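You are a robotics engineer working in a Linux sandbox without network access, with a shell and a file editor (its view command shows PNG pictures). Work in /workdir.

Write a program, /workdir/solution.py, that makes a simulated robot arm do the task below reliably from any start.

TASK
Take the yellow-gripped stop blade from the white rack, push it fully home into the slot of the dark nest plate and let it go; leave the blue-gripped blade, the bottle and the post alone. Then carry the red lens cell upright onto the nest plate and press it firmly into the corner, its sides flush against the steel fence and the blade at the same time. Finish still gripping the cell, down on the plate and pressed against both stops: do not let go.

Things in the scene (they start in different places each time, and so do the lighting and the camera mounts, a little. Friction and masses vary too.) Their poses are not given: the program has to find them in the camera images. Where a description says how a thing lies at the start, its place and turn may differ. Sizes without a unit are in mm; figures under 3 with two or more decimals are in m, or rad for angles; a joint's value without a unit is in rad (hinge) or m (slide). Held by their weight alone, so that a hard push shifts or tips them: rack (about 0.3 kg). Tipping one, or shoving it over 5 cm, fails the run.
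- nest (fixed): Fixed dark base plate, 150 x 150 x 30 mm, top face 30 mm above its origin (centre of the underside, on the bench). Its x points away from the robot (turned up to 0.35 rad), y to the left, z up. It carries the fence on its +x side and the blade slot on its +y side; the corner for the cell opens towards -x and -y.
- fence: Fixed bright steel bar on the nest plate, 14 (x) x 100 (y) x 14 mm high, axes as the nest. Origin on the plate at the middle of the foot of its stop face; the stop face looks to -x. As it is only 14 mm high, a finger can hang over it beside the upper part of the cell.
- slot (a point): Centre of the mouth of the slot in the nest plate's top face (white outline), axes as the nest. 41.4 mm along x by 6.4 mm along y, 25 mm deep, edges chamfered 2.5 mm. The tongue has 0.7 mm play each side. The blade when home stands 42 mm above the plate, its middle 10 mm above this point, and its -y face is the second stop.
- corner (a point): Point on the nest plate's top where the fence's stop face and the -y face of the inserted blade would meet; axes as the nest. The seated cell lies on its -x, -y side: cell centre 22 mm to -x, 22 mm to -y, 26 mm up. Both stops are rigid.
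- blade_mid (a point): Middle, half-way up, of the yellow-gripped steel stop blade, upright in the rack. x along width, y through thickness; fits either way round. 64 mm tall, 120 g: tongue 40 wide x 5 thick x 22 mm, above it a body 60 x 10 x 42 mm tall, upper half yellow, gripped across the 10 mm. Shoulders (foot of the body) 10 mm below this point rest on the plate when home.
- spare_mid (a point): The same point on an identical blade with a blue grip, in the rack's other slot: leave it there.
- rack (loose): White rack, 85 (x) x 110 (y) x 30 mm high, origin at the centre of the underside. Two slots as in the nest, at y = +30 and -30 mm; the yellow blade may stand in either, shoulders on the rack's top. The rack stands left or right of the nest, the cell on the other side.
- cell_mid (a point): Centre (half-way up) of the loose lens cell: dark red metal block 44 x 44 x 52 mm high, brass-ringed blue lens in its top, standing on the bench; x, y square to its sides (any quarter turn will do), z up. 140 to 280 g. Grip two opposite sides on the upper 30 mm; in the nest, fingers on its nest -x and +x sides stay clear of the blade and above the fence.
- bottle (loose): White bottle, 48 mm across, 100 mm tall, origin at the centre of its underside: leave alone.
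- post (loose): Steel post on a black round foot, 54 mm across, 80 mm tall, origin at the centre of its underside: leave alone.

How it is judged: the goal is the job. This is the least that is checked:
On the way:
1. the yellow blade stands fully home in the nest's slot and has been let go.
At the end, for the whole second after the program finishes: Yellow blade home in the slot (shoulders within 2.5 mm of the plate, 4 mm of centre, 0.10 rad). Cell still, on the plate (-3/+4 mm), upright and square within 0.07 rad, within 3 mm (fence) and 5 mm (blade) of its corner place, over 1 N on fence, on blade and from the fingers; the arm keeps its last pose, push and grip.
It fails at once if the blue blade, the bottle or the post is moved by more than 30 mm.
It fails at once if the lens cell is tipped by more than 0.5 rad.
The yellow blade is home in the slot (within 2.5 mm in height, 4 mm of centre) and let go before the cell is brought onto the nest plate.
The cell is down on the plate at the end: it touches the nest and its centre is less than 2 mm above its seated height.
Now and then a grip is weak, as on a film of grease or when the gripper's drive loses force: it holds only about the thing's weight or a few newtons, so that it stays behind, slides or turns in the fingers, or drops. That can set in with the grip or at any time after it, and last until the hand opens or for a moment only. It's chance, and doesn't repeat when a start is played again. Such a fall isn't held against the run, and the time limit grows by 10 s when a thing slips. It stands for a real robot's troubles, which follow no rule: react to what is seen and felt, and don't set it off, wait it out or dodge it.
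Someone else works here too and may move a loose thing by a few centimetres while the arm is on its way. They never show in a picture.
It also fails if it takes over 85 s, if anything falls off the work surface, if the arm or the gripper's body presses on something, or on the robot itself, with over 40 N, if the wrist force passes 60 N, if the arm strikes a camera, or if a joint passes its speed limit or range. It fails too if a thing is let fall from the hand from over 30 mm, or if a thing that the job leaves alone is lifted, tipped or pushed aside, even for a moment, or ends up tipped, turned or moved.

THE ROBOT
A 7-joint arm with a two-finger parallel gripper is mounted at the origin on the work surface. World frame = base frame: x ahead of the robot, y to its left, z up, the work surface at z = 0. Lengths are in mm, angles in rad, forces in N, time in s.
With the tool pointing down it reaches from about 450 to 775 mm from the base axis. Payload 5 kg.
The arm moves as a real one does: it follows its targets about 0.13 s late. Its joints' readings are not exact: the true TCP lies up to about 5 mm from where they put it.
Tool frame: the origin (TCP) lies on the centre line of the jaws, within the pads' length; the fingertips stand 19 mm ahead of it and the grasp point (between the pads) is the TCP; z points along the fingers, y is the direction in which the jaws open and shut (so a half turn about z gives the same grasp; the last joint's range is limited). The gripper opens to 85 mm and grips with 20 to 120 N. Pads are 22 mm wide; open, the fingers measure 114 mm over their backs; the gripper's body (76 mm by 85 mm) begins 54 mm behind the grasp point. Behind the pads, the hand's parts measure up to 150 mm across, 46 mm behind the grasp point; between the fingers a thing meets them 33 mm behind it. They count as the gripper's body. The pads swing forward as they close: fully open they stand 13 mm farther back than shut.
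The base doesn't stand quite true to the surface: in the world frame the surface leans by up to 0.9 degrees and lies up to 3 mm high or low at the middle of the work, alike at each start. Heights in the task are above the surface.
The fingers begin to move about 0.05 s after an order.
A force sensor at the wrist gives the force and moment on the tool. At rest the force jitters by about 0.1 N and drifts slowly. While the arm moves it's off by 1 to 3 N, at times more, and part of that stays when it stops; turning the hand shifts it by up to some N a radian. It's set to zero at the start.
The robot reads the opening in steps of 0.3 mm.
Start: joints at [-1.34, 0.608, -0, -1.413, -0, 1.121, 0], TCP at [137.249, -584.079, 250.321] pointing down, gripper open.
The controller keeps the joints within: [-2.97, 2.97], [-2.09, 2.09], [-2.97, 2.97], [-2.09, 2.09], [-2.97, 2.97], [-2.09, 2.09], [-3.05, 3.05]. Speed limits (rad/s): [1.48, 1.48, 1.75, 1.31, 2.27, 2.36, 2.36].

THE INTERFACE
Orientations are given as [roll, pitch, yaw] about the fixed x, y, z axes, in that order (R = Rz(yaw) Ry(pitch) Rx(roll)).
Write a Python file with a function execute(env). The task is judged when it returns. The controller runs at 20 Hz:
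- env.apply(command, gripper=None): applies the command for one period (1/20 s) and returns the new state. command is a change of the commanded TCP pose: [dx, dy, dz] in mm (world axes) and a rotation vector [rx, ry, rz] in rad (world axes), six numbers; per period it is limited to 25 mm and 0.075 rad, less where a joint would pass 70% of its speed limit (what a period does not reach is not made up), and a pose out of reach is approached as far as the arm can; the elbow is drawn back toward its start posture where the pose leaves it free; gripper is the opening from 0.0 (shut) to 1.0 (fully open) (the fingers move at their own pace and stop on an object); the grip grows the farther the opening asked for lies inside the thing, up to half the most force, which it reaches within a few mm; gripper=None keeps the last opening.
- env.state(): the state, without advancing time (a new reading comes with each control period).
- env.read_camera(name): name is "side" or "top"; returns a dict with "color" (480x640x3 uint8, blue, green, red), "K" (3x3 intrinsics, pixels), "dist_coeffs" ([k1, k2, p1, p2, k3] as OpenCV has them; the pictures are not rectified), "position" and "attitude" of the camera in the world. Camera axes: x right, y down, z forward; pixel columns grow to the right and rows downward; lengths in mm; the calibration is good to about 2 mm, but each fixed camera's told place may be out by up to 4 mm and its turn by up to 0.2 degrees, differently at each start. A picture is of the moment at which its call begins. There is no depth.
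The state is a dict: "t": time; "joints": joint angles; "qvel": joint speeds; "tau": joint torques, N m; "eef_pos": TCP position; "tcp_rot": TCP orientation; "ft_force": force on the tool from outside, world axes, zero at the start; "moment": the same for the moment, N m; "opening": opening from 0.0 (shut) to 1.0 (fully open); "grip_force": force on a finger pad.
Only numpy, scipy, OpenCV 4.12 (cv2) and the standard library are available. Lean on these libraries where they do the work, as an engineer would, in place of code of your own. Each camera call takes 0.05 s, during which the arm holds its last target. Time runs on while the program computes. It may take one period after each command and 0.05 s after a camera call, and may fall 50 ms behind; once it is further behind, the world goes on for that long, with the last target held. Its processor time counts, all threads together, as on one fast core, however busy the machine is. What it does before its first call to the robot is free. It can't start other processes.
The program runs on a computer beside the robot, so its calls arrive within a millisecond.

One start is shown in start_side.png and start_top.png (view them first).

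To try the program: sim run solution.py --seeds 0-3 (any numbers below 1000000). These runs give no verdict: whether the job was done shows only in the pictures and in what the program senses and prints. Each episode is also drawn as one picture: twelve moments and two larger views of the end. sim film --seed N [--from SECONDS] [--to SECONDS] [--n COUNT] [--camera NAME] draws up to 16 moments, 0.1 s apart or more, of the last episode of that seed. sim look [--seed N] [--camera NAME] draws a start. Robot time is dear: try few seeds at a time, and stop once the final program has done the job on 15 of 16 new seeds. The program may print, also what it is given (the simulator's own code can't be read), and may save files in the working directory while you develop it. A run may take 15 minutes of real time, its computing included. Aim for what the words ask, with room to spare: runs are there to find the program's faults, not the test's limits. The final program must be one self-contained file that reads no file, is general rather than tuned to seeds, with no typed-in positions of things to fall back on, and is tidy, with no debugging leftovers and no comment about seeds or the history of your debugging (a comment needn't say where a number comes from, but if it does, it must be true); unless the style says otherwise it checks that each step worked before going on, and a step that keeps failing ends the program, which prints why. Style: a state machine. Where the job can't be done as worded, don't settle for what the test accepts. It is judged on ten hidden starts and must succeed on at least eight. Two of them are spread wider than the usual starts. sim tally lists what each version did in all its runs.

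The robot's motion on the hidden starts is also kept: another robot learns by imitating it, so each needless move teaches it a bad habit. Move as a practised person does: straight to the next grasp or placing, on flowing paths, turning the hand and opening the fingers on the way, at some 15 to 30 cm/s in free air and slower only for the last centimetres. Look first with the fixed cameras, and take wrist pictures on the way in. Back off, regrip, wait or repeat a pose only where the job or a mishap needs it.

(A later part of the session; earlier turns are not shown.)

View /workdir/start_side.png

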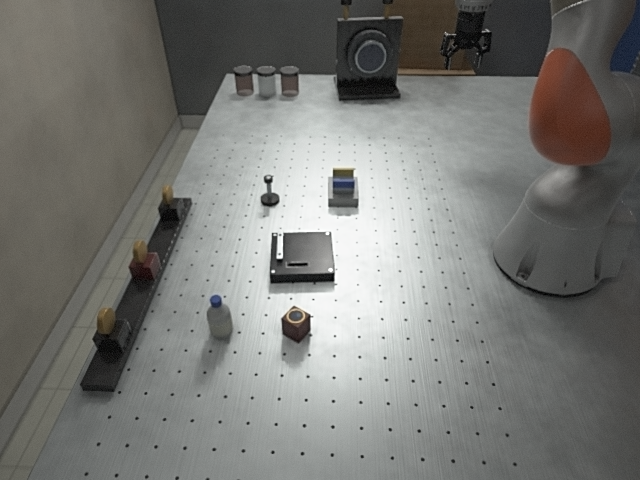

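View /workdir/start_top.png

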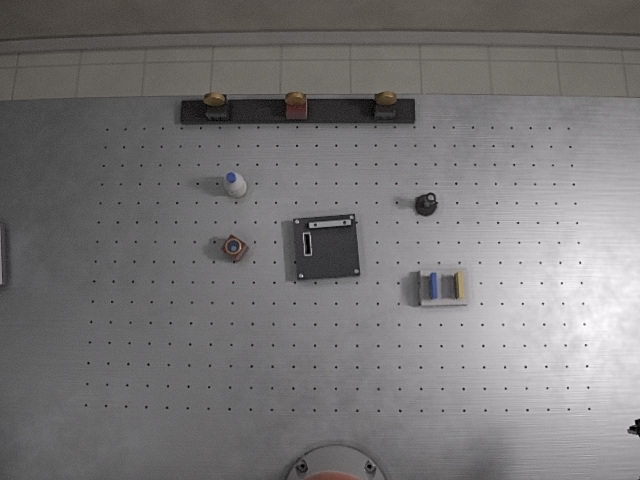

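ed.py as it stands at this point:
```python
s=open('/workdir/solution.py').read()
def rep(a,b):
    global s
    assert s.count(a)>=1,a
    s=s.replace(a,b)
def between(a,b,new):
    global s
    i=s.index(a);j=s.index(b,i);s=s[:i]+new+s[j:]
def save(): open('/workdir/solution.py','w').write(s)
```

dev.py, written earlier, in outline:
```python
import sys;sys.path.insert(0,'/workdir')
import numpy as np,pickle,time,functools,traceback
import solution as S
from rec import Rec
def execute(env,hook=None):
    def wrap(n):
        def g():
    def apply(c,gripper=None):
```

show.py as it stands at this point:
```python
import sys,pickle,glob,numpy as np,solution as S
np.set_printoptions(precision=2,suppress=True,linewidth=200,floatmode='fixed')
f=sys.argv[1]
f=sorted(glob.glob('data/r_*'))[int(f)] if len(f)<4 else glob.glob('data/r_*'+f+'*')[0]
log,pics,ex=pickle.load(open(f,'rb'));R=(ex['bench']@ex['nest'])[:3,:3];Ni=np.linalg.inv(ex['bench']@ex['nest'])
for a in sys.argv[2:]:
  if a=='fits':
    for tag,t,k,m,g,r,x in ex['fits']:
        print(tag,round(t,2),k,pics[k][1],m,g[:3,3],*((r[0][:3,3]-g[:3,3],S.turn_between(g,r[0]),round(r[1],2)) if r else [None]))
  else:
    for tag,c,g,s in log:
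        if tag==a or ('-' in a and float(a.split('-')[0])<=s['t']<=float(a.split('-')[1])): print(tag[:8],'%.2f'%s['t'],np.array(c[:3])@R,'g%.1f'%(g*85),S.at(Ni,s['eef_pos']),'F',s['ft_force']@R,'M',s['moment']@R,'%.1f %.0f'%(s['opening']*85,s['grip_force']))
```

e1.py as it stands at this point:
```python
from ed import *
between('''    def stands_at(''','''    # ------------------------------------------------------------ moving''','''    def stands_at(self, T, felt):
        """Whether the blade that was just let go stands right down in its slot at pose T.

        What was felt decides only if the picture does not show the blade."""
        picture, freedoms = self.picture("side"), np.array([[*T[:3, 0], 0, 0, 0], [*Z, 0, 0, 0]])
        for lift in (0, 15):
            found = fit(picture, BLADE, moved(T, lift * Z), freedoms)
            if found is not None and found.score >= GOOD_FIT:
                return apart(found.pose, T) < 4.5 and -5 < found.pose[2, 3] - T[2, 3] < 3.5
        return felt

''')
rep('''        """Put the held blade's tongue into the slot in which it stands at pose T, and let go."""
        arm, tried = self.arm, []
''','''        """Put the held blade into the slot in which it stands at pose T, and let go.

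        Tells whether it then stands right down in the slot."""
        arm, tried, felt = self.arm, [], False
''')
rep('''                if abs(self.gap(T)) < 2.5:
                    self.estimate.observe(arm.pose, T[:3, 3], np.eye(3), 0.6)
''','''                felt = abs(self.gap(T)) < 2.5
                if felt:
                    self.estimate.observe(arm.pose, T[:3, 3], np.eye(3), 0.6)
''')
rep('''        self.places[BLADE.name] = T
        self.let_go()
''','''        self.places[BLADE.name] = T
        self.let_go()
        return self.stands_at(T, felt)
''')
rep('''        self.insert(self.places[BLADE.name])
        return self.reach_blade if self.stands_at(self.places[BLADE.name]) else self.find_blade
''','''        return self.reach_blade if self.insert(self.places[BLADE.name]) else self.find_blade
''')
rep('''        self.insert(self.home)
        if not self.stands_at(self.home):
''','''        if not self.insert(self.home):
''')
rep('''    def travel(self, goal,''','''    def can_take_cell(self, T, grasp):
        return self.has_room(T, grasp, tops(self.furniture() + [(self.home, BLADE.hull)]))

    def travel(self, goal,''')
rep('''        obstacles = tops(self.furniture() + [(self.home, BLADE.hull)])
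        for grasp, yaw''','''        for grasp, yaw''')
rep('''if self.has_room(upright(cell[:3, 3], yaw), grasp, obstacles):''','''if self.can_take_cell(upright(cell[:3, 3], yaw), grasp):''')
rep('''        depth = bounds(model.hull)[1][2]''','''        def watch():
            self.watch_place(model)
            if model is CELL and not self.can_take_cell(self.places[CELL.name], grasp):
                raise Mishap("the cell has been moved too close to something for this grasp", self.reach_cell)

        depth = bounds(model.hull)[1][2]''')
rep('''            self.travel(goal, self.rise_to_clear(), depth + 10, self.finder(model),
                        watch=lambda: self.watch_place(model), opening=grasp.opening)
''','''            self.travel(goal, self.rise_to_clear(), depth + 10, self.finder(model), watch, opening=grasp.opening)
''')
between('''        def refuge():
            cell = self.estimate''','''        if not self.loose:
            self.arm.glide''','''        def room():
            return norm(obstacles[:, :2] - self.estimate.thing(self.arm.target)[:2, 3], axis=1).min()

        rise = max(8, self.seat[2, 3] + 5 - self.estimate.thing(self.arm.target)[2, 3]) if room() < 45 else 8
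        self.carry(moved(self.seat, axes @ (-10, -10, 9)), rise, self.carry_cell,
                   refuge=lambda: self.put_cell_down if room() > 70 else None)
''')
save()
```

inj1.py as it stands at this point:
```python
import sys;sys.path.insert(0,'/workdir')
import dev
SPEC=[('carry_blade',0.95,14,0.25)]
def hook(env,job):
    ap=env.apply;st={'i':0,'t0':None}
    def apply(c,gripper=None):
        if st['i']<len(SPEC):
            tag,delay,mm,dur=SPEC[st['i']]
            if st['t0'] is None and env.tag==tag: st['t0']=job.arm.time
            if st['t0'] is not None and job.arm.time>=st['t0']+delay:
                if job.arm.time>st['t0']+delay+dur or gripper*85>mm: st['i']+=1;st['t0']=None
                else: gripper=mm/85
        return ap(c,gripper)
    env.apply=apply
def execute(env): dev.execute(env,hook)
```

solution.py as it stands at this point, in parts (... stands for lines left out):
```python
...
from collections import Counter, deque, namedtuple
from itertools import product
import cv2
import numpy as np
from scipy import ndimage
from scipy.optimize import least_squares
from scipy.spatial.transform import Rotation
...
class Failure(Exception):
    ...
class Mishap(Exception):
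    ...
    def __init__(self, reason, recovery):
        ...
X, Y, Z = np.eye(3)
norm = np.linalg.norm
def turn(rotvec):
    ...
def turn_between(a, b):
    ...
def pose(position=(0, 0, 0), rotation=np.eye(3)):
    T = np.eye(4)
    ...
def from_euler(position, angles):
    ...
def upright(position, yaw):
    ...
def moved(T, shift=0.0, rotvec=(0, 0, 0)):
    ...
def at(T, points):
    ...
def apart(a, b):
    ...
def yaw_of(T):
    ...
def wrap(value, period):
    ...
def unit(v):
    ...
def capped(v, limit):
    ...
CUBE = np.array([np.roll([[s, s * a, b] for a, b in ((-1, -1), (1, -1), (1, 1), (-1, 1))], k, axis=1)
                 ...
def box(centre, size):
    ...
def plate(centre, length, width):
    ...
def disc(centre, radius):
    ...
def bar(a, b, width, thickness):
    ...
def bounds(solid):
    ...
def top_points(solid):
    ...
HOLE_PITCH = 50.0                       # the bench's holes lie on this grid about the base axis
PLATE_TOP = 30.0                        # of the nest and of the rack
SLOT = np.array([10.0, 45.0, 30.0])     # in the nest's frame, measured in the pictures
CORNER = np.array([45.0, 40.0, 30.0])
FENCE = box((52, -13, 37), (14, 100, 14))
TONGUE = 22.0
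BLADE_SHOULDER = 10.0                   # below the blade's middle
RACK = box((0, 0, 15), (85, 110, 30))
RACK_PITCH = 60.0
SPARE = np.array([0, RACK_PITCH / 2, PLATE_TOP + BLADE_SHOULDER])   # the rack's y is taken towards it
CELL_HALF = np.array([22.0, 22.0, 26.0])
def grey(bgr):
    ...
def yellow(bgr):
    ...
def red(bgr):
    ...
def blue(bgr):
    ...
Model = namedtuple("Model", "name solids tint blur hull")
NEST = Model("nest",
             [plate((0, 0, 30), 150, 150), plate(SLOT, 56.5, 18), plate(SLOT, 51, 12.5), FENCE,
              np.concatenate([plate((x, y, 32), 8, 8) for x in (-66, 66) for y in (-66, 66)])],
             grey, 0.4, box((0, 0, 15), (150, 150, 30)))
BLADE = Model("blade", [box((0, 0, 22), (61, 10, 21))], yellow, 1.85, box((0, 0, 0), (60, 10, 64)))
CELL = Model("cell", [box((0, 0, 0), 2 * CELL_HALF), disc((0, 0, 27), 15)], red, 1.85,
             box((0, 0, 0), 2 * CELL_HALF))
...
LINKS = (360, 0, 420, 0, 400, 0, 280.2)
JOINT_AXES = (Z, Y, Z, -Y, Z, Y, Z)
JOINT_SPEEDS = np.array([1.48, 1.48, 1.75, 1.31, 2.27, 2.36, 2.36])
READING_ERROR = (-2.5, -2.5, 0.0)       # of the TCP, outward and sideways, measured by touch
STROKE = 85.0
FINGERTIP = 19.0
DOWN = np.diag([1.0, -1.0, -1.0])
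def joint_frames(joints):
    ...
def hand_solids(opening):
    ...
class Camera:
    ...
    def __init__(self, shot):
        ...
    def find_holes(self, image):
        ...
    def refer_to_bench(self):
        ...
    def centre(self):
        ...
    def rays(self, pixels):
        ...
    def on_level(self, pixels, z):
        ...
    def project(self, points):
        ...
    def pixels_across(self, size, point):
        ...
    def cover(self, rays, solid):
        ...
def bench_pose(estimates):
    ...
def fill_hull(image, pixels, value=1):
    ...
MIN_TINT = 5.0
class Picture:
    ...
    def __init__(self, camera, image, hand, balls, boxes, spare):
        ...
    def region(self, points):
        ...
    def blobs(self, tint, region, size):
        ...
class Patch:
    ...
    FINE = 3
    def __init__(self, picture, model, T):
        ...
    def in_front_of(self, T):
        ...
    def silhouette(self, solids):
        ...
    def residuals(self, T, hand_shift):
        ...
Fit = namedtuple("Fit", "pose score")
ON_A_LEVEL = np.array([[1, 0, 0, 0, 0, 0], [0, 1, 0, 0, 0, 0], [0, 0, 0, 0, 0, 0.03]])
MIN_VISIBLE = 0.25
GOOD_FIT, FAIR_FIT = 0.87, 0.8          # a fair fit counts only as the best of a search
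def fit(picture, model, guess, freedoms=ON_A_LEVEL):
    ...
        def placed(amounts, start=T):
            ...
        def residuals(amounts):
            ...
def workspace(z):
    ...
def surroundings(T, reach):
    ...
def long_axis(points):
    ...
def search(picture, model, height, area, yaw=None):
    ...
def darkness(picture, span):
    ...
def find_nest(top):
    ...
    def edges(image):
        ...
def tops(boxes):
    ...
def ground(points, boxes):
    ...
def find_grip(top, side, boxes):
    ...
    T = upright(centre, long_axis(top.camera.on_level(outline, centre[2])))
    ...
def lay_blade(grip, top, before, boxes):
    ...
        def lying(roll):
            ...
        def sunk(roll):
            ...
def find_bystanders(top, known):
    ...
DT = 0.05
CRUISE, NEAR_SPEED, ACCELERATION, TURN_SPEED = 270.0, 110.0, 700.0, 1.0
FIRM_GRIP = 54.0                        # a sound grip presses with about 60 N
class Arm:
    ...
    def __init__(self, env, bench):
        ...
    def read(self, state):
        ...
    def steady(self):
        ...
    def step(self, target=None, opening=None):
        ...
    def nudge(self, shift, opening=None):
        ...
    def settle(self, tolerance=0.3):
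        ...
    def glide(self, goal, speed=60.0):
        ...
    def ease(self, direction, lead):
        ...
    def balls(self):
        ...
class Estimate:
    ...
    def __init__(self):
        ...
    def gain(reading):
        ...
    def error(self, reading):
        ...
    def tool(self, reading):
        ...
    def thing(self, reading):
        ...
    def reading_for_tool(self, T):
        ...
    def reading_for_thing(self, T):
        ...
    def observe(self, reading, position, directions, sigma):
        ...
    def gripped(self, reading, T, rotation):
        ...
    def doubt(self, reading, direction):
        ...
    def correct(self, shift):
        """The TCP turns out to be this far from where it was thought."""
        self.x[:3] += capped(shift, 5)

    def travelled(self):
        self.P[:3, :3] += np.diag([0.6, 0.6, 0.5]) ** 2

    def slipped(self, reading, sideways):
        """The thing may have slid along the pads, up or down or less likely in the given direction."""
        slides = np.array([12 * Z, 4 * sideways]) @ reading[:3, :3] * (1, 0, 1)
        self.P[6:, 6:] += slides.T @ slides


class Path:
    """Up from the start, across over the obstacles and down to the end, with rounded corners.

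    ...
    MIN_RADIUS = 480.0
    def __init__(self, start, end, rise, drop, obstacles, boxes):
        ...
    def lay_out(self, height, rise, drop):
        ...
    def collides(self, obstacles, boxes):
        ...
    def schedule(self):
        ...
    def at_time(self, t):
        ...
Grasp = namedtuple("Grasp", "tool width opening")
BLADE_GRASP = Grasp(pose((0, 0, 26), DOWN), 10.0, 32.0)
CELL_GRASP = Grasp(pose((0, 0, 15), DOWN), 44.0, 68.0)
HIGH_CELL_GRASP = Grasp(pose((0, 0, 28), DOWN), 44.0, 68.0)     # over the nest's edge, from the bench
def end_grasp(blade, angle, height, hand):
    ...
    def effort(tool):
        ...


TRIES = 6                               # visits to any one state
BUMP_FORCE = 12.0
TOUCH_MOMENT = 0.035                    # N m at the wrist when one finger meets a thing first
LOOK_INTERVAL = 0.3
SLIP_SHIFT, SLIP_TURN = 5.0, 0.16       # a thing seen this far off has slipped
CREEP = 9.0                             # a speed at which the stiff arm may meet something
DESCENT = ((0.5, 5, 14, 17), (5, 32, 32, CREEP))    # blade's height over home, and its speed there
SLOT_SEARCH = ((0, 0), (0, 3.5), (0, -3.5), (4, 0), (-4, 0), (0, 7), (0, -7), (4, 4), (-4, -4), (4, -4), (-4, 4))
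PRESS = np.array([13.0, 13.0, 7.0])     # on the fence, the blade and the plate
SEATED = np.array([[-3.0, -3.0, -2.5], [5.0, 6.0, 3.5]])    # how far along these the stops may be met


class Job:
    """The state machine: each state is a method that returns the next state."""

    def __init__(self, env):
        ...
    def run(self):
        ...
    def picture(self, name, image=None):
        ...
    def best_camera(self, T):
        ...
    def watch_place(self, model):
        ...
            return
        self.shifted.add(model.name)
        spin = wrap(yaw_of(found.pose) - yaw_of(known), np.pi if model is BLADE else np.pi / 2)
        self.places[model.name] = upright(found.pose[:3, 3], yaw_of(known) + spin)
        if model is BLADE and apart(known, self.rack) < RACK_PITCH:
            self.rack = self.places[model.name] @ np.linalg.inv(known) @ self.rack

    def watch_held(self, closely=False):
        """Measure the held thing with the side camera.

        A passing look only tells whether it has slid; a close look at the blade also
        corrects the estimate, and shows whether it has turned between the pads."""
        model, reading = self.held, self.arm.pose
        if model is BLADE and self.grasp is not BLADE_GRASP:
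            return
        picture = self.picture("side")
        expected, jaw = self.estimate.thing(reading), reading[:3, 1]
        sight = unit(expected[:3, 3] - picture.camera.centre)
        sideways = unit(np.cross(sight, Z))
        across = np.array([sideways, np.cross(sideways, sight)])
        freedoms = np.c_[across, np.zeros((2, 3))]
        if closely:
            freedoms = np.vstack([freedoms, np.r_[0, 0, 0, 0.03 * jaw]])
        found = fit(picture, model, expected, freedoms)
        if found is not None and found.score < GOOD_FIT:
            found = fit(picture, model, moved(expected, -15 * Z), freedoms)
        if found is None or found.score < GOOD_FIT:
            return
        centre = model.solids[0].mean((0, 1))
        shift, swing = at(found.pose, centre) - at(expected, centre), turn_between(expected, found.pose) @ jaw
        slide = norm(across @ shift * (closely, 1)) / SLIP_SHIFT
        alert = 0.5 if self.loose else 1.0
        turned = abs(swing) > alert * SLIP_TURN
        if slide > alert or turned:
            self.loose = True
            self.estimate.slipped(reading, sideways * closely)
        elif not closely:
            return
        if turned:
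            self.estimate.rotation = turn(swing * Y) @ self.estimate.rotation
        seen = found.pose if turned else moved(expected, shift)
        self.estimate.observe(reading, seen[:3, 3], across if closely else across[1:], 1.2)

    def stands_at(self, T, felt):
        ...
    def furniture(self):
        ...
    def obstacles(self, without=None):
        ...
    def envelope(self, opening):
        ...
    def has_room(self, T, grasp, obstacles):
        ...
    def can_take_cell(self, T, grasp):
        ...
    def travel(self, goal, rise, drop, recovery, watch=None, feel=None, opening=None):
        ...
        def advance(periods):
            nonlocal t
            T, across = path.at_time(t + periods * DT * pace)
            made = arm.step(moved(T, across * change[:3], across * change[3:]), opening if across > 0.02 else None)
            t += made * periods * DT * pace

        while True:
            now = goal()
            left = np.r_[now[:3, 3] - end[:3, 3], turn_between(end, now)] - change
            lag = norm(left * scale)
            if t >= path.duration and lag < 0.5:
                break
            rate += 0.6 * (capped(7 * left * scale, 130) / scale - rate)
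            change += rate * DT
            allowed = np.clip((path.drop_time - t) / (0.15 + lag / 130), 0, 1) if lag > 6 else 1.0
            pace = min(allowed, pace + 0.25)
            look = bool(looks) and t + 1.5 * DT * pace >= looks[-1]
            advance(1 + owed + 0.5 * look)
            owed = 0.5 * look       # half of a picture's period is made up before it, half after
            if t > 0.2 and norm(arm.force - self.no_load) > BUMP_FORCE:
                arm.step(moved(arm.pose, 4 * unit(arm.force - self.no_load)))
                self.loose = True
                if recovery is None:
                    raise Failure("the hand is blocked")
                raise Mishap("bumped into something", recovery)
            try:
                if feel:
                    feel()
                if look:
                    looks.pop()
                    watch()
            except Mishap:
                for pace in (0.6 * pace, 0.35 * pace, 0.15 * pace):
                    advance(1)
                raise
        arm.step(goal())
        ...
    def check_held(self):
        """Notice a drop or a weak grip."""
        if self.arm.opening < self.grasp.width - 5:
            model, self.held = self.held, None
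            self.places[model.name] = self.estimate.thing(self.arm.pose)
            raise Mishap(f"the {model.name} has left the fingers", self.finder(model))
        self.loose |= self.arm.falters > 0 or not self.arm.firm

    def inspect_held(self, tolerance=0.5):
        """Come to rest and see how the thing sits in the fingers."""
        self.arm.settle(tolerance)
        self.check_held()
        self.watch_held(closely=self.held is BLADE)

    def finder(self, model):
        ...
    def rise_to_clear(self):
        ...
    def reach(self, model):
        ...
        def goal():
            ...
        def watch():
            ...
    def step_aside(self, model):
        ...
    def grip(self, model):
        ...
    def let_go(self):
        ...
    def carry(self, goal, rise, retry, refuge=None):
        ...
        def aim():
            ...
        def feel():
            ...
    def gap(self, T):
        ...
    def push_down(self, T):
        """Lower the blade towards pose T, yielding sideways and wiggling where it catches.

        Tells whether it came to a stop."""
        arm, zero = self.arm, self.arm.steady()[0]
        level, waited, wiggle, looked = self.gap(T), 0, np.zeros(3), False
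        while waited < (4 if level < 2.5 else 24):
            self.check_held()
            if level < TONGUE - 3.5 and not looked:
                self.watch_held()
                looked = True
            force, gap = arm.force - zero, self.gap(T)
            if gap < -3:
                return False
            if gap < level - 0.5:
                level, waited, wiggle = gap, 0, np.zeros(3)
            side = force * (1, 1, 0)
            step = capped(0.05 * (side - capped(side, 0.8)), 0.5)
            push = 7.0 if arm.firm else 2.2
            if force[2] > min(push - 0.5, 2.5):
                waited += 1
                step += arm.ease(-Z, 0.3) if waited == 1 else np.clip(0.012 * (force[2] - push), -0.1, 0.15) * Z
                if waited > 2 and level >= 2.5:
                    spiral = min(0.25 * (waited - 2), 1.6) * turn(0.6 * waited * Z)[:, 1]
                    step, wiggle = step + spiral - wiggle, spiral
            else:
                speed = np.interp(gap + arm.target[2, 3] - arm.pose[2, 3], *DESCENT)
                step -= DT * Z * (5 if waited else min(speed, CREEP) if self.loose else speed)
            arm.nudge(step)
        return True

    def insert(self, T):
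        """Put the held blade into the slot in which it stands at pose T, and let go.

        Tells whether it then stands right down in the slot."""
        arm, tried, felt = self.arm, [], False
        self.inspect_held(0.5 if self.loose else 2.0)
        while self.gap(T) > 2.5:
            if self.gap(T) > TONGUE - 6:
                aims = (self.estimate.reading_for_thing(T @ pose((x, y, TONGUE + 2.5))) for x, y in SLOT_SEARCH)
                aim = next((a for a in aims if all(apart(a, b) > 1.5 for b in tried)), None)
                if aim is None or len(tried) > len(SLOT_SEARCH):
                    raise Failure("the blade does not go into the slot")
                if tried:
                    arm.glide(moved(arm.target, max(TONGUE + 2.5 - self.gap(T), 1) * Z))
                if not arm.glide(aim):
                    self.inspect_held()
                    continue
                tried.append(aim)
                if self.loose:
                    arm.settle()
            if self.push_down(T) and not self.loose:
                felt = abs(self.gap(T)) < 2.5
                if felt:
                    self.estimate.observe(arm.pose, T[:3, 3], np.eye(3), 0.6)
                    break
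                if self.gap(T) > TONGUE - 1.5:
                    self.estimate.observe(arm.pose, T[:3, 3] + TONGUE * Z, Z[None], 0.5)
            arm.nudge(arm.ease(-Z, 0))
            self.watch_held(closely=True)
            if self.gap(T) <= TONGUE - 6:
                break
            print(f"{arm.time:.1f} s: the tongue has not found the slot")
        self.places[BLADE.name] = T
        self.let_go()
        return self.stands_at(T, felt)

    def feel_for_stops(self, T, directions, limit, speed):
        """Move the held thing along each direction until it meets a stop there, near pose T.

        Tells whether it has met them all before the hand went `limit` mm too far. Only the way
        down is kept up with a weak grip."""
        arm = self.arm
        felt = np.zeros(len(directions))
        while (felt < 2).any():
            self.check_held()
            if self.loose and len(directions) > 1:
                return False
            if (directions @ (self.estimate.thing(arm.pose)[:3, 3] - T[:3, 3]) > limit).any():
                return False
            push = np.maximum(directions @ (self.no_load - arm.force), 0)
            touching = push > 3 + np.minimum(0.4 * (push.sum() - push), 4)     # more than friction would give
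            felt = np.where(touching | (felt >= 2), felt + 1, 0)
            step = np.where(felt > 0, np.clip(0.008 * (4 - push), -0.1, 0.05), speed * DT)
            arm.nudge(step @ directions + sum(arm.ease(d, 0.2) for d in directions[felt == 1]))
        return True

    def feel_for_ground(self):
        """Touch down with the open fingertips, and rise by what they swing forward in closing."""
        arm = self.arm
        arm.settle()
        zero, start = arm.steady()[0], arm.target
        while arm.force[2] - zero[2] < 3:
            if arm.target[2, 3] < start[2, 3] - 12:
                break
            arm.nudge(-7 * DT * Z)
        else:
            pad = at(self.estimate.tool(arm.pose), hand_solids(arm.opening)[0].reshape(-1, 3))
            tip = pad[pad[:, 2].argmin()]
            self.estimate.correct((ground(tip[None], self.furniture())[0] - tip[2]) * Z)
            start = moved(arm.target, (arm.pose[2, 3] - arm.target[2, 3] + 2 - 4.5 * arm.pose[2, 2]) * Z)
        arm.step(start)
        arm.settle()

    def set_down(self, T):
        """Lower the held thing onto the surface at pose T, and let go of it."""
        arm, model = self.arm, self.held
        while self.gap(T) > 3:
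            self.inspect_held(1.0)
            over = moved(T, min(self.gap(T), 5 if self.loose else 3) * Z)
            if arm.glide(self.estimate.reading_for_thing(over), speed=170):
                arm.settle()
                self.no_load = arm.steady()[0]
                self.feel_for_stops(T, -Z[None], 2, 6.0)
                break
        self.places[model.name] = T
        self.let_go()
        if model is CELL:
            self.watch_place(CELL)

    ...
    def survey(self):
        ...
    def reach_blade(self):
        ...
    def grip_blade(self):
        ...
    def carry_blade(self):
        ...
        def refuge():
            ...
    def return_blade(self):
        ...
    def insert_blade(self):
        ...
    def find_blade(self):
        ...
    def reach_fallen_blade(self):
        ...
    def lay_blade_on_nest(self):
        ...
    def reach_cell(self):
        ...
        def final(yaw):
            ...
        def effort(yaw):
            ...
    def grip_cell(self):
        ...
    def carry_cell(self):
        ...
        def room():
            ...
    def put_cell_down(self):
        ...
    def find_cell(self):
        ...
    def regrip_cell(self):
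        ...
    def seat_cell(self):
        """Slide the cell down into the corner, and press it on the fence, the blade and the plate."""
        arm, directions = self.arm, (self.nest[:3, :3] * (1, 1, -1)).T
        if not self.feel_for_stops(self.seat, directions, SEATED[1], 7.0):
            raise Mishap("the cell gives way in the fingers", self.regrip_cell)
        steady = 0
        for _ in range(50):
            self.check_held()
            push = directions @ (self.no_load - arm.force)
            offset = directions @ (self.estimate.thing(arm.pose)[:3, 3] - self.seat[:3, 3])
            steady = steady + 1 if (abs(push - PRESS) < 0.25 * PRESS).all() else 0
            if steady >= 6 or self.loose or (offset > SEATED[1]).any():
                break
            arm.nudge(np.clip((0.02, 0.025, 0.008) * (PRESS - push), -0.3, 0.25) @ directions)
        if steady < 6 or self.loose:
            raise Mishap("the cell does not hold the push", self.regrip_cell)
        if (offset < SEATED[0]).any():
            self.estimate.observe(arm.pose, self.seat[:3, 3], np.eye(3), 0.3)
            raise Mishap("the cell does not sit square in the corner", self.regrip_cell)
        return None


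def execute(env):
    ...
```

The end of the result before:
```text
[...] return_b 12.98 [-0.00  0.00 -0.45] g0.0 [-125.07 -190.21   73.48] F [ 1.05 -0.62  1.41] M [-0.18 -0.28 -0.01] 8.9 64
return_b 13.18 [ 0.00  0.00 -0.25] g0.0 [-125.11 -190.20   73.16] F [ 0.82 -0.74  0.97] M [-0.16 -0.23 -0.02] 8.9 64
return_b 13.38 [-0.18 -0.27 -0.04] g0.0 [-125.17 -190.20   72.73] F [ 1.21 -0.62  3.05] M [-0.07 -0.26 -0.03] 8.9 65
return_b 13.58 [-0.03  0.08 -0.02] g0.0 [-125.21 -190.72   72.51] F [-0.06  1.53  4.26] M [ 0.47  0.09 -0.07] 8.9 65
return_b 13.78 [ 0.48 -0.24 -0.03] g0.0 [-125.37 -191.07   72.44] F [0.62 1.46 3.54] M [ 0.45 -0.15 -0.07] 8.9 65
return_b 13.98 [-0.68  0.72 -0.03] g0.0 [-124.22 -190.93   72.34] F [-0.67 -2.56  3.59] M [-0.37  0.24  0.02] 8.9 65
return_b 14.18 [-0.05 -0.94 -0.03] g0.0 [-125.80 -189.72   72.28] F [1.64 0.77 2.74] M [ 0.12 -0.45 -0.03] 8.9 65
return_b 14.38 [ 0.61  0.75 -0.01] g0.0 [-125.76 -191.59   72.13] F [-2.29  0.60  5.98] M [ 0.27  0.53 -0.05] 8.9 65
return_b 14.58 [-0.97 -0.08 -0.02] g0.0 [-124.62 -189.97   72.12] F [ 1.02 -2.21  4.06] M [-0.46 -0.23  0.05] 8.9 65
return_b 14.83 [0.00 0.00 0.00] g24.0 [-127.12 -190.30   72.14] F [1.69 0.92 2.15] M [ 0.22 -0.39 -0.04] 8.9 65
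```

```bash
cd /workdir && cat > e1.py <<'E'
from ed import *
rep('''    def slipped(self, reading, sideways):
        """The thing may have slid along the pads, up or down or less likely in the given direction."""
        slides = np.array([12 * Z, 4 * sideways]) @ reading[:3, :3] * (1, 0, 1)
''','''    def slipped(self, reading, sideways):
        """The thing may have slid along the pads: up or down, and by about the given vector."""
        slides = np.array([12 * Z, sideways]) @ reading[:3, :3] * (1, 0, 1)
''')
rep('''    def watch_held(self, closely=False):''','''    def watch_held(self, closely=False, strained=False):''')
rep('''        corrects the estimate, and shows whether it has turned between the pads."""''','''        corrects the estimate, and shows whether it has turned between the pads. That is
        likelier if it was strained: pushed against something with a loose grip."""''')
between('''        alert = 0.5 if self.loose else 1.0
''','''        elif not closely:''','''        turned = abs(swing) > SLIP_TURN * (0.5 if strained else 1.0)
        if turned or slide > (0.5 if self.loose else 1.0):
            self.loose = True
            self.estimate.slipped(reading, closely * (4 if strained or turned else 1) * sideways)
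''')
rep('''    def inspect_held(self, tolerance=0.5):''','''    def inspect_held(self, tolerance, closely=False):''')
rep('''        self.watch_held(closely=self.held is BLADE)''','''        self.watch_held(closely)''')
rep('''                for pace in (0.6 * pace, 0.35 * pace, 0.15 * pace):
                    advance(1)
                raise
''','''                if path.at_time(t)[1] == 0:     # still lifting: go no higher
                    arm.nudge(arm.ease(Z, 0))
                    raise
                for pace in (0.6 * pace, 0.35 * pace, 0.15 * pace):
                    advance(1)
                raise
''')
between('''        level, waited, wiggle, looked =''','''    def feel_for_stops''','''        level, waited, wiggle, looked = self.gap(T), 0, np.zeros(3), False
        while waited < (4 if self.gap(T) < 2.5 else 24):
            self.check_held()
            if self.gap(T) < TONGUE - 3.5 and not looked:
                self.watch_held()
                looked = True
            force, gap = arm.force - zero, self.gap(T)
            if gap < -3:
                return False
            if gap < level - 1:
                level, waited, wiggle = gap, 0, np.zeros(3)
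            side = force * (1, 1, 0)
            step = capped(0.05 * (side - capped(side, 0.8)), 0.5)
            if force[2] > (2.5 if arm.firm and gap < TONGUE - 6 else 1.4):
                waited += 1
                if force[2] < 4:        # so light a push may only be sliding the fingers over the blade
                    level = gap
                push = 7.0 if arm.firm else 2.0
                step += arm.ease(-Z, 0.3) if waited == 1 else np.clip(0.012 * (force[2] - push), -0.1, 0.15) * Z
                if waited > 2 and gap >= 2.5:
                    spiral = min(0.25 * (waited - 2), 1.6) * turn(0.6 * waited * Z)[:, 1]
                    step, wiggle = step + spiral - wiggle, spiral
            else:
                speed = np.interp(gap + arm.target[2, 3] - arm.pose[2, 3], *DESCENT)
                step -= DT * Z * (5 if waited else min(speed, CREEP) if self.loose else speed)
            arm.nudge(step)
        return True

    def insert(self, T, retrace=False):
        """Put the held blade into the slot in which it stands at pose T, and let go.

        Tells whether it then stands right down in the slot. To retrace the way it came out,
        the hand needs no close look."""
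        arm, tried, felt = self.arm, [], False
        self.inspect_held(0.5 if self.loose else 2.0, closely=not retrace)
        while self.gap(T) > 2.5:
            if self.gap(T) > TONGUE - 6:
                hover = TONGUE + 2.5 if tried else min(self.gap(T), TONGUE + 2.5)
                aims = (self.estimate.reading_for_thing(T @ pose((x, y, hover))) for x, y in SLOT_SEARCH)
                aim = next((a for a in aims if all(apart(a, b) > 1.5 for b in tried)), None)
                if aim is None or len(tried) > len(SLOT_SEARCH):
                    raise Failure("the blade does not go into the slot")
                if tried:
                    arm.glide(moved(arm.target, max(hover - self.gap(T), 1) * Z))
                if not arm.glide(aim):
                    self.inspect_held(0.5)
                    continue
                tried.append(aim)
                if self.loose:
                    arm.settle()
            if self.push_down(T) and not self.loose:
                felt = abs(self.gap(T)) < 2.5
                if felt:
                    self.estimate.observe(arm.pose, T[:3, 3], np.eye(3), 0.6)
                    break
                if self.gap(T) > TONGUE - 1.5:
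                    self.estimate.observe(arm.pose, T[:3, 3] + TONGUE * Z, Z[None], 0.5)
            arm.nudge(arm.ease(-Z, 0))
            self.watch_held(closely=True, strained=self.loose)
            if self.gap(T) <= TONGUE - 6:
                break
            print(f"{arm.time:.1f} s: the tongue has not found the slot")
        self.places[BLADE.name] = T
        self.let_go()
        return self.stands_at(T, felt)

''')
rep('''self.insert(self.places[BLADE.name]) else''','''self.insert(self.places[BLADE.name], retrace=True) else''')
save()
E
python3 e1.py
cat > mk2.py <<'E'
import sys
name,spec=sys.argv[1],sys.argv[2]
open(name,'w').write('''import sys;sys.path.insert(0,'/workdir')
import dev
SPEC=%s
def hook(env,job):
    ap=env.apply;st={'i':0,'t0':None,'mm':None}
    def apply(c,gripper=None):
        on=False
        if st['i']<len(SPEC):
            tag,delay,mm,force=SPEC[st['i']]
            if st['t0'] is None and env.tag==tag: st['t0']=job.arm.time;st['mm']=mm
            if st['t0'] is not None and job.arm.time>=st['t0']+delay:
                if gripper*85>mm: st['i']+=1;st['t0']=None
                else: gripper=st['mm']/85;on=True
        s=ap(c,gripper)
        if on and s['grip_force']<20: st['mm']+=0.007*(s['grip_force']-force)
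        return s
    env.apply=apply
def execute(env): dev.execute(env,hook)
'''%spec)
E
python3 mk2.py inj8.py "[('carry_blade',0.18,9.85,1.2),('carry_blade',0.9,9.85,1.5)]"
python3 mk2.py inj9.py "[('carry_blade',0.45,9.85,1.2),('insert_blade',0.1,9.85,1.2)]"
sim run inj8.py --seeds 301; sim run inj9.py --seeds 102
```

```text
seed 301: ran (25.33 s, 0.18 s of it while the program computed)
  peaks (forces smoothed over 0.04 s; joint_speed as a share of its limit): {'wrist_N': 24.42, 'joint_speed': 0.48}; upsets: ['cell was moved 23 mm at 10.8 s']
  printed:
    4.5 s, carry_blade: the grip on the blade is weak
    survey@0.0 reach_blade@0.1 grip_blade@3.1 carry_blade@4.0 return_blade@4.5 reach_blade@8.9 grip_blade@9.1 carry_blade@9.7 insert_blade@11.5 reach_cell@15.7 grip_cell@18.0 carry_cell@18.8 seat_cell@21.0
    est [-0.18  0.16 -0.19 -2.62 -2.56 -0.11 -0.05  0.   15.21]
    after [12.55 13.23  7.98] [12.16 13.3   7.83] [12.16 13.2   8.03] [12.11 13.53  8.22] grip True cell-seat [0.09 2.02 0.34]
    REC /workdir/data/r_1799224638935993182.pkl
seed 301 drawn, picture: /workdir/pics/film_94_301.png
1 run
seed 102: ran (24.07 s, 0.22 s of it while the program computed)
  peaks (forces smoothed over 0.04 s; joint_speed as a share of its limit): {'wrist_N': 37.0, 'joint_speed': 0.55}; upsets: ['cell was moved 26 mm at 14.7 s']
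  printed:
    4.0 s, carry_blade: the grip on the blade is weak
    HIGH 20.5667 survey@0.0 reach_blade@0.1 grip_blade@2.9 carry_blade@3.8 return_blade@4.0 reach_blade@6.4 grip_blade@6.7 carry_blade@7.3 insert_blade@9.7 reach_cell@13.8 grip_cell@16.4 carry_cell@17.2 seat_cell@20.0
    REC /workdir/data/r_1799224665156834999.pkl
    survey@0.0 reach_blade@0.1 grip_blade@2.9 carry_blade@3.8 return_blade@4.0 reach_blade@6.4 grip_blade@6.7 carry_blade@7.3 insert_blade@9.7 reach_cell@13.8 grip_cell@16.4 carry_cell@17.2 seat_cell@20.0
    est [-0.26 -0.33  0.05 -3.12 -2.76 -0.11 -0.08  0.   15.18]
    after [12.18 13.05  7.97] [11.94 13.12  7.89] [11.99 13.3   8.15] [11.92 13.07  8.47] grip True cell-seat [-0.38  0.24  0.12]
    REC /workdir/data/r_1799224666886816136.pkl
seed 102 drawn, picture: /workdir/pics/film_95_102.png
1 run
```

```bash
cd /workdir && python3 show.py 4666886 3.8-6.7 | cut -c1-150 | awk 'NR<14||NR%4==0';  python3 show.py 4666886 9.7-13.9 | cut -c1-150 | awk 'NR%4==0'; python3 show.py 4666886 19.8-21.2 | cut -c1-150;  python3 show.py 4638935 4.1-9.0 | cut -c1-150 | awk 'NR<14||NR%5==0'
```

```text
carry_bl 3.82 [-0.00  0.00  1.31] g0.0 [  81.03 -314.73   66.14] F [ 0.13 -0.20  0.99] M [-0.00 -0.04 -0.00] 8.9 59
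carry_bl 3.87 [ 0.00 -0.00  2.24] g0.0 [  80.93 -314.68   66.42] F [-0.06 -0.18 -1.88] M [0.00 0.01 0.01] 8.9 59
carry_bl 3.92 [0.00 0.00 4.32] g0.0 [  80.87 -314.64   67.48] F [ 0.17  0.01 -1.91] M [0.00 0.01 0.00] 8.9 59
carry_bl 3.97 [-0.00  0.00  5.45] g0.0 [  80.83 -314.62   69.75] F [ 0.94  0.28 -2.59] M [-0.00 -0.00  0.00] 9.5 30
carry_bl 4.02 [-0.00 -0.00 -9.58] g0.0 [  80.87 -314.65   73.02] F [ 0.02 -0.30  1.66] M [0.01 0.02 0.01] 9.5 22
return_b 4.07 [0.00 0.00 0.00] g0.0 [  81.24 -314.88   73.63] F [ 0.12 -0.41  1.32] M [-0.01 -0.02 -0.00] 9.5 21
return_b 4.12 [0.00 0.00 0.00] g0.0 [  81.09 -314.79   71.97] F [ 0.00 -0.40 -1.98] M [0.00 0.01 0.00] 9.5 21
return_b 4.17 [0.00 0.00 0.00] g0.0 [  80.94 -314.68   70.74] F [ 0.09 -0.10 -1.68] M [-0.00  0.01  0.00] 9.5 21
return_b 4.22 [0.00 0.00 0.00] g0.0 [  80.90 -314.66   70.14] F [ 0.04  0.30 -1.31] M [0.01 0.00 0.01] 9.5 21
return_b 4.37 [-0.00 -0.00 -0.45] g9.8 [  80.93 -314.68   69.73] F [ 0.68  0.21 -0.71] M [-0.01 -0.01  0.01] 9.5 21
return_b 4.42 [-0.00 -0.00 -0.45] g9.8 [  80.95 -314.68   69.58] F [ 0.80  0.03 -0.60] M [ 0.01 -0.00  0.01] 9.8 10
return_b 4.47 [-0.00 -0.00 -0.45] g9.9 [  80.94 -314.70   69.29] F [ 0.44 -0.15 -0.77] M [0.00 0.01 0.01] 9.8 5
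return_b 4.52 [-0.00 -0.00 -0.45] g9.9 [  80.95 -314.69   68.91] F [ 0.48 -0.12 -1.03] M [ 0.00 -0.01  0.00] 10.1 2
return_b 4.67 [-0.00 -0.00 -0.45] g9.9 [  80.96 -314.68   67.64] F [0.08 0.39 1.87] M [ 0.10  0.06 -0.00] 10.1 1
return_b 4.87 [ 0.00 -0.00 -0.25] g9.9 [  80.88 -314.70   67.23] F [ 0.34  0.07 -0.89] M [ 0.00 -0.00 -0.01] 10.1 1
return_b 5.07 [ 0.29 -0.32  0.03] g9.9 [  80.80 -314.85   66.86] F [0.14 1.10 2.87] M [0.21 0.03 0.01] 10.1 1
return_b 5.27 [-0.41  0.85  0.04] g9.9 [  81.83 -314.94   66.81] F [ 0.15 -0.39  0.87] M [-0.11  0.07 -0.00] 10.1 1
return_b 5.47 [-0.19 -0.92 -0.01] g9.9 [  80.53 -313.49   66.80] F [ 0.32 -0.05 -0.81] M [-0.14 -0.07 -0.00] 10.1 1
return_b 5.67 [0.95 0.03 0.02] g9.9 [  79.96 -315.26   66.70] F [-0.58  0.50  2.71] M [0.18 0.14 0.00] 10.1 1
return_b 5.87 [-0.71  0.63  0.01] g9.9 [  82.06 -314.75   66.67] F [-0.61 -0.50  0.88] M [-0.18  0.12 -0.01] 10.1 1
return_b 6.07 [-0.00 -0.00 -0.25] g9.9 [  80.36 -313.35   66.63] F [ 0.49 -0.68  0.73] M [-0.21 -0.19 -0.01] 10.1 2
return_b 6.32 [0.00 0.00 0.00] g24.0 [  79.58 -314.78   66.40] F [ 0.77  0.51 -0.26] M [ 0.12 -0.18 -0.01] 10.1 1
reach_bl 6.57 [ 0.76  0.18 -0.19] g24.0 [  79.69 -315.06   66.39] F [ 0.11 -0.26  0.13] M [ 0.00  0.01 -0.01] 23.9 0
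insert_b 9.92 [ 0.06  0.08 -0.96] g9.8 [12.56 47.64 93.08] F [ 0.01  0.18 -1.02] M [0.01 0.01 0.01] 9.8 6
insert_b 10.17 [0.00 0.00 0.00] g9.9 [12.67 47.84 90.51] F [-0.24  0.45 -1.32] M [0.01 0.01 0.02] 10.1 1
insert_b 10.37 [-0.00 -0.00 -0.45] g9.9 [12.71 47.85 90.03] F [-0.24  0.24 -1.14] M [0.01 0.01 0.00] 10.1 1
insert_b 10.57 [-0.00 -0.00 -0.45] g9.9 [12.69 47.84 88.36] F [ 0.12  0.26 -0.84] M [-0.00 -0.01 -0.00] 10.1 1
insert_b 10.77 [-0.00 -0.00 -0.45] g9.9 [12.69 47.85 86.57] F [ 0.11  0.29 -1.20] M [-0.00  0.00 -0.00] 10.1 1
insert_b 10.97 [-0.00 -0.00 -0.45] g9.9 [12.69 47.85 84.77] F [ 0.30  0.16 -0.97] M [ 0.01 -0.01  0.00] 10.1 1
insert_b 11.22 [-0.00 -0.00 -0.45] g9.9 [12.69 47.85 82.89] F [ 0.31  0.37 -0.58] M [ 0.00 -0.01  0.00] 10.1 1
insert_b 11.42 [-0.00 -0.00 -0.45] g9.9 [12.71 47.85 81.17] F [ 0.28 -0.05 -0.92] M [ 0.00 -0.04  0.00] 10.1 1
insert_b 11.62 [-0.00 -0.00 -0.45] g9.9 [12.72 47.84 79.37] F [ 0.25  0.60 -1.15] M [ 0.01 -0.05 -0.01] 10.1 1
insert_b 11.82 [ 0.00 -0.00 -0.45] g9.9 [12.73 47.84 77.57] F [ 0.39 -0.10 -1.04] M [ 0.02 -0.07 -0.00] 10.1 1
insert_b 12.02 [-0.00 -0.00 -0.45] g9.9 [12.73 47.84 75.77] F [ 0.59  0.23 -1.22] M [ 0.00 -0.06 -0.01] 10.1 1
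insert_b 12.22 [ 0.01 -0.01 -0.45] g9.9 [12.74 47.85 73.98] F [ 0.48 -0.28 -1.20] M [ 0.00 -0.07  0.00] 10.1 1
insert_b 12.42 [ 0.01 -0.01 -0.45] g9.9 [12.75 47.83 72.17] F [ 0.17 -0.18 -1.31] M [ 0.01 -0.05  0.00] 10.1 1
insert_b 12.62 [-0.00 -0.00 -0.45] g9.9 [12.76 47.81 70.37] F [-0.24  0.36 -1.27] M [ 0.01 -0.06  0.00] 10.1 1
insert_b 12.82 [-0.00 -0.00 -0.45] g9.9 [12.77 47.81 68.57] F [ 0.21 -0.10 -0.77] M [ 0.01 -0.06  0.01] 10.1 1
insert_b 13.02 [ 0.00 -0.00 -0.25] g9.9 [12.77 47.81 66.84] F [ 0.35  0.17 -1.16] M [ 0.01 -0.08  0.00] 10.1 1
insert_b 13.22 [ 0.00 -0.00 -0.25] g9.9 [12.77 47.81 65.68] F [ 0.07  0.12 -0.79] M [ 0.01 -0.08 -0.00] 10.1 1
insert_b 13.42 [ 0.00 -0.00  0.30] g9.9 [12.81 47.81 64.76] F [-0.23  0.17  3.59] M [-0.01  0.06  0.01] 10.1 2
insert_b 13.62 [0.00 0.00 0.00] g9.9 [12.79 47.82 64.71] F [ 0.10  0.23 -0.59] M [-0.01 -0.06  0.00] 10.1 1
carry_ce 19.82 [0.00 0.00 0.00] g0.0 [21.80 16.47 74.69] F [ 0.43  0.36 -2.11] M [ 0.03 -0.03  0.00] 42.9 61
carry_ce 19.87 [0.00 0.00 0.00] g0.0 [22.31 17.01 74.16] F [ 0.61  0.43 -2.21] M [ 0.03 -0.02  0.01] 42.9 61
carry_ce 19.92 [0.00 0.00 0.00] g0.0 [22.56 17.27 73.90] F [ 0.41  0.39 -1.64] M [ 0.02 -0.01  0.00] 42.9 61
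carry_ce 19.97 [0.00 0.00 0.00] g0.0 [22.69 17.37 73.78] F [ 0.29  0.32 -1.71] M [ 0.01 -0.00 -0.00] 42.9 61
seat_cel 20.02 [ 0.35  0.35 -0.35] g0.0 [22.76 17.44 73.72] F [ 0.42 -0.13 -1.68] M [-0.00  0.01  0.00] 42.9 61
seat_cel 20.07 [ 0.35  0.35 -0.35] g0.0 [22.90 17.55 73.59] F [ 0.17 -0.33 -1.90] M [-0.00  0.00 -0.00] 42.9 61
seat_cel 20.12 [ 0.35  0.35 -0.35] g0.0 [23.14 17.78 73.37] F [ 0.27 -0.24 -1.76] M [ 0.00  0.00 -0.00] 42.9 61
seat_cel 20.17 [ 0.35  0.35 -0.35] g0.0 [23.43 18.08 73.07] F [ 0.08 -0.28 -2.30] M [ 0.01  0.00 -0.01] 42.9 61
seat_cel 20.22 [ 0.35  0.35 -0.35] g0.0 [23.76 18.41 72.75] F [ 0.18  0.03 -1.96] M [0.01 0.01 0.00] 42.9 61
seat_cel 20.27 [ 0.35  0.35 -0.35] g0.0 [24.09 18.74 72.42] F [-0.03  0.18 -1.84] M [ 0.01 -0.00  0.01] 42.9 61
seat_cel 20.32 [ 0.35  0.35 -0.35] g0.0 [24.44 19.09 72.07] F [-0.21  0.23 -1.94] M [0.01 0.01 0.00] 42.9 61
seat_cel 20.37 [ 0.35  0.35 -0.35] g0.0 [24.79 19.44 71.72] F [-0.34  0.07 -2.10] M [ 0.01  0.00 -0.00] 42.9 61
seat_cel 20.42 [ 0.35  0.35 -0.35] g0.0 [25.13 19.79 71.37] F [-0.27  0.09 -1.95] M [-0.00 -0.00  0.00] 42.9 61
seat_cel 20.47 [ 0.35  0.35 -0.35] g0.0 [25.48 20.13 71.02] F [-0.02 -0.09 -2.03] M [-0.05  0.01 -0.00] 42.9 61
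seat_cel 20.52 [ 0.35  0.35 -0.35] g0.0 [25.71 20.38 70.78] F [-10.16  -5.61  26.15] M [-1.15  2.00  0.08] 42.9 65
seat_cel 20.57 [-0.88  0.35  0.79] g0.0 [25.81 20.45 70.73] F [-16.61  -9.01  39.94] M [-1.82  3.24  0.14] 42.9 66
seat_cel 20.62 [-0.10 -1.06  0.10] g0.0 [25.78 20.59 70.80] F [-12.13  -7.17  26.60] M [-1.48  2.34  0.11] 42.9 65
seat_cel 20.67 [-0.07 -0.03  0.10] g0.0 [25.71 20.67 70.84] F [-7.34 -4.48 14.98] M [-0.92  1.39  0.08] 42.9 63
seat_cel 20.72 [0.10 0.20 0.08] g0.0 [25.67 20.62 70.88] F [-4.25 -1.63  7.57] M [-0.37  0.79  0.07] 42.9 62
seat_cel 20.77 [0.17 0.25 0.02] g0.0 [25.65 20.64 70.90] F [-3.15 -1.65  3.47] M [-0.39  0.56  0.04] 42.9 62
seat_cel 20.82 [ 0.19  0.25 -0.01] g0.0 [25.64 20.70 70.92] F [-3.73 -2.51  2.70] M [-0.60  0.69  0.06] 42.9 62
seat_cel 20.87 [ 0.18  0.25 -0.02] g0.0 [25.67 20.79 70.93] F [-5.17 -4.35  4.43] M [-0.99  1.01  0.10] 42.9 62
seat_cel 20.92 [ 0.15  0.21 -0.01] g0.0 [25.71 20.89 70.93] F [-7.08 -6.51  7.15] M [-1.43  1.41  0.15] 42.9 62
seat_cel 20.97 [0.11 0.15 0.02] g0.0 [25.77 20.98 70.94] F [-8.62 -8.30  9.69] M [-1.85  1.79  0.18] 42.9 62
seat_cel 21.02 [0.08 0.11 0.04] g0.0 [25.80 21.04 70.94] F [-10.09 -10.10  11.44] M [-2.20  2.08  0.21] 42.9 62
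seat_cel 21.07 [0.05 0.06 0.05] g0.0 [25.83 21.11 70.96] F [-11.01 -11.20  12.04] M [-2.44  2.28  0.23] 42.9 63
seat_cel 21.12 [0.03 0.04 0.06] g0.0 [25.85 21.16 70.98] F [-11.25 -11.56  11.44] M [-2.63  2.39  0.24] 42.9 63
seat_cel 21.17 [0.03 0.03 0.05] g0.0 [25.87 21.20 71.00] F [-11.37 -11.88  10.41] M [-2.73  2.43  0.24] 42.9 63
carry_bl 4.13 [-0.00 -0.00  4.33] g0.0 [-130.35 -183.73   67.57] F [ 0.01 -0.53 -2.30] M [-0.00 -0.00 -0.02] 8.9 58
carry_bl 4.18 [ 0.00 -0.00  5.45] g0.0 [-130.37 -183.69   69.85] F [ 0.54  0.02 -1.97] M [ 0.02 -0.01 -0.00] 8.9 58
carry_bl 4.23 [-0.00  0.00  8.25] g9.8 [-130.39 -183.69   73.52] F [ 0.32 -0.53 -2.54] M [-0.00 -0.01 -0.00] 8.9 58
carry_bl 4.33 [0.36 0.58 8.44] g9.8 [-130.23 -183.81   83.26] F [ 0.39 -0.41 -2.15] M [-0.02  0.01 -0.02] 9.8 4
carry_bl 4.38 [0.83 1.34 3.15] g9.9 [-130.17 -183.58   88.01] F [-0.05 -0.42 -0.86] M [ 0.00  0.01 -0.03] 9.8 4
carry_bl 4.43 [0.73 1.18 1.73] g9.9 [-129.74 -183.02   92.85] F [ 0.01 -0.37 -0.26] M [-0.03  0.03 -0.02] 9.8 3
carry_bl 4.48 [0.36 0.59 0.72] g9.9 [-129.15 -182.18   96.57] F [ 0.77 -0.48  0.31] M [ 0.01 -0.00 -0.02] 10.1 2
return_b 4.53 [0.00 0.00 0.00] g9.9 [-128.64 -181.34   99.01] F [ 0.91 -0.36 -0.10] M [ 0.01 -0.01 -0.02] 10.1 2
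return_b 4.58 [0.00 0.00 0.00] g9.9 [-128.26 -180.72  100.38] F [ 0.83 -0.01 -0.56] M [ 0.01 -0.01 -0.03] 10.1 1
return_b 4.63 [0.00 0.00 0.00] g9.9 [-128.10 -180.38  101.04] F [ 0.70 -0.11 -0.66] M [ 0.02 -0.00 -0.01] 10.1 1
return_b 4.68 [0.00 0.00 0.00] g9.9 [-128.02 -180.20  101.35] F [ 0.37 -0.34 -0.91] M [ 0.00 -0.01 -0.01] 10.1 1
return_b 4.78 [-0.13 -0.21 -0.61] g9.9 [-128.01 -180.10  101.53] F [ 0.59 -0.21 -0.71] M [ 0.01 -0.00 -0.01] 10.1 1
return_b 4.83 [-0.32 -0.53 -1.57] g9.9 [-128.03 -180.19  101.36] F [ 0.44  0.13 -0.79] M [ 0.01 -0.00 -0.01] 10.1 1
return_b 4.93 [-0.48 -0.79 -2.34] g9.9 [-128.42 -180.86   99.42] F [ 0.60  0.08 -0.65] M [ 0.02 -0.00 -0.01] 10.1 1
return_b 5.18 [0.00 0.00 0.00] g9.9 [-130.15 -183.49   91.40] F [ 0.61 -0.80 -1.68] M [ 0.01 -0.00 -0.02] 10.1 1
return_b 5.43 [-0.00  0.00 -0.45] g9.9 [-130.26 -183.80   90.18] F [ 0.52 -0.32 -0.63] M [ 0.01 -0.01 -0.02] 10.1 1
return_b 5.68 [-0.00  0.00 -0.45] g9.9 [-130.27 -183.80   88.05] F [ 0.21 -0.11 -1.18] M [ 0.01 -0.00 -0.01] 10.1 1
return_b 5.93 [-0.00  0.00 -0.45] g9.9 [-130.27 -183.80   85.80] F [ 0.46 -0.35 -1.44] M [ 0.00  0.01 -0.02] 10.1 1
return_b 6.23 [ 0.00  0.00 -0.45] g9.9 [-130.27 -183.79   83.38] F [ 0.49 -0.19 -1.34] M [-0.00 -0.00 -0.01] 10.1 1
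return_b 6.48 [-0.00  0.00 -0.45] g9.9 [-130.27 -183.79   81.30] F [ 0.07 -0.10 -1.34] M [ 0.00 -0.01 -0.02] 10.1 1
return_b 6.73 [-0.00  0.00 -0.45] g9.9 [-130.27 -183.79   79.05] F [ 0.18 -0.58 -1.19] M [ 0.01 -0.00 -0.01] 10.1 1
return_b 6.98 [-0.00  0.00 -0.45] g9.9 [-130.28 -183.79   76.80] F [-0.04 -0.13 -1.46] M [0.00 0.00 0.00] 10.1 1
return_b 7.23 [-0.00  0.00 -0.45] g9.9 [-130.27 -183.78   74.56] F [ 0.09 -0.20 -1.54] M [ 0.01  0.01 -0.00] 10.1 1
return_b 7.48 [-0.00  0.00 -0.45] g9.9 [-130.28 -183.76   72.30] F [ 0.39 -0.36 -1.11] M [ 0.01 -0.01 -0.01] 10.1 1
return_b 7.73 [-0.00  0.00 -0.45] g9.9 [-130.28 -183.77   70.05] F [ 0.40 -0.39 -1.08] M [ 0.01 -0.01 -0.01] 10.1 1
return_b 7.98 [ 0.00  0.01 -0.43] g9.9 [-130.29 -183.76   67.80] F [ 0.79 -0.00 -0.98] M [ 0.01 -0.01 -0.01] 10.1 1
return_b 8.23 [ 0.00  0.00 -0.25] g9.9 [-130.29 -183.74   66.06] F [ 0.93  0.00 -1.52] M [-0.00  0.00 -0.01] 10.1 1
return_b 8.48 [-0.00  0.00  0.02] g9.9 [-130.23 -183.76   65.56] F [ 0.39 -0.34  0.30] M [-0.03 -0.01 -0.03] 10.1 1
return_b 8.73 [-0.00  0.00  0.28] g9.9 [-130.21 -183.78   65.29] F [0.13 0.06 2.71] M [ 0.03  0.01 -0.00] 10.1 1
```

```bash
cd /workdir && cat > e1.py <<'E'
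from ed import *
rep('CREEP = 9.0 ','CREEP = 8.0 ')
rep('''self.feel_for_stops(self.seat, directions, SEATED[1], 7.0)''','''self.feel_for_stops(self.seat, directions, SEATED[1], SEAT_SPEED)''')
rep('''self.feel_for_stops(T, -Z[None], 2, 6.0)''','''self.feel_for_stops(T, -Z[None], 2, SEAT_SPEED[2:])''')
rep('''SEATED = np.array(''','''SEAT_SPEED = np.array([5.5, 7.0, 4.5])  # towards these; the arm is stiffest downwards
SEATED = np.array(''')
rep('''arm.nudge(-7 * DT * Z)''','''arm.nudge(-CREEP * DT * Z)''')
save()
E
python3 e1.py; python3 mk.py inj1.py "[('carry_blade',0.95,14,0.3,0)]"; sim run inj1.py --seeds 6,12
```

```text
seed 6: ran (40.33 s, 0.18 s of it while the program computed)
  peaks (forces smoothed over 0.04 s; joint_speed as a share of its limit): {'wrist_N': 20.76, 'joint_speed': 0.68}
  printed:
    7.5 s, carry_blade: the blade has left the fingers
    29.5 s, carry_cell: the grip on the cell is weak
    survey@0.0 reach_blade@0.1 grip_blade@5.0 carry_blade@5.9 find_blade@7.5 reach_fallen_blade@9.0 grip_blade@12.9 lay_blade_on_nest@13.8 reach_fallen_blade@16.1 grip_blade@19.1 carry_blade@19.8 insert_blade@22.3 reach_cell@25.3 grip_cell@28.3 carry_cell@29.0 put_cell_down@29.5 reach_cell@32.8 grip_cell@33.3 carry_cell@33.9 seat_cell@35.9
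    est [-0.02  0.34  0.78 -2.68 -2.47 -0.13 -0.02  0.   15.26]
    after [12.65 12.8   7.8 ] [12.43 12.87  7.98] [12.63 13.    8.09] [12.55 12.85  7.85] grip True cell-seat [-0.04  2.15 -0.78]
    REC /workdir/data/r_1799224731249033039.pkl
seed 12: ran (53.54 s, 0.19 s of it while the program computed)
  peaks (forces smoothed over 0.04 s; joint_speed as a share of its limit): {'wrist_N': 23.59, 'joint_speed': 0.7}
  printed:
    5.4 s, carry_blade: the blade has left the fingers
    23.7 s: the tongue has not found the slot
    26.2 s: the tongue has not found the slot
    28.7 s: the tongue has not found the slot
    31.2 s: the tongue has not found the slot
    33.7 s: the tongue has not found the slot
    38.3 s, insert_blade: the blade is not home
    survey@0.0 reach_blade@0.1 grip_blade@2.9 carry_blade@3.8 find_blade@5.4 reach_fallen_blade@7.2 grip_blade@10.5 lay_blade_on_nest@11.4 reach_fallen_blade@14.1 grip_blade@17.3 carry_blade@18.0 insert_blade@20.6 find_blade@38.3 reach_cell@41.0 grip_cell@45.0 carry_cell@45.8 seat_cell@49.2
    est [ 0.07  0.01  0.01 -2.58 -2.49 -0.1  -0.57 -0.   14.85]
    after [12.37 13.14  8.06] [12.58 12.94  8.5 ] [12.52 13.14  8.48] [12.31 13.17  8.21] grip True cell-seat [ 0.46  0.9  -0.59]
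    REC /workdir/data/r_1799224733283458948.pkl
seed 6 drawn, picture: /workdir/pics/film_97_6.png
seed 12 drawn, picture: /workdir/pics/film_97_12.png
2 run
```

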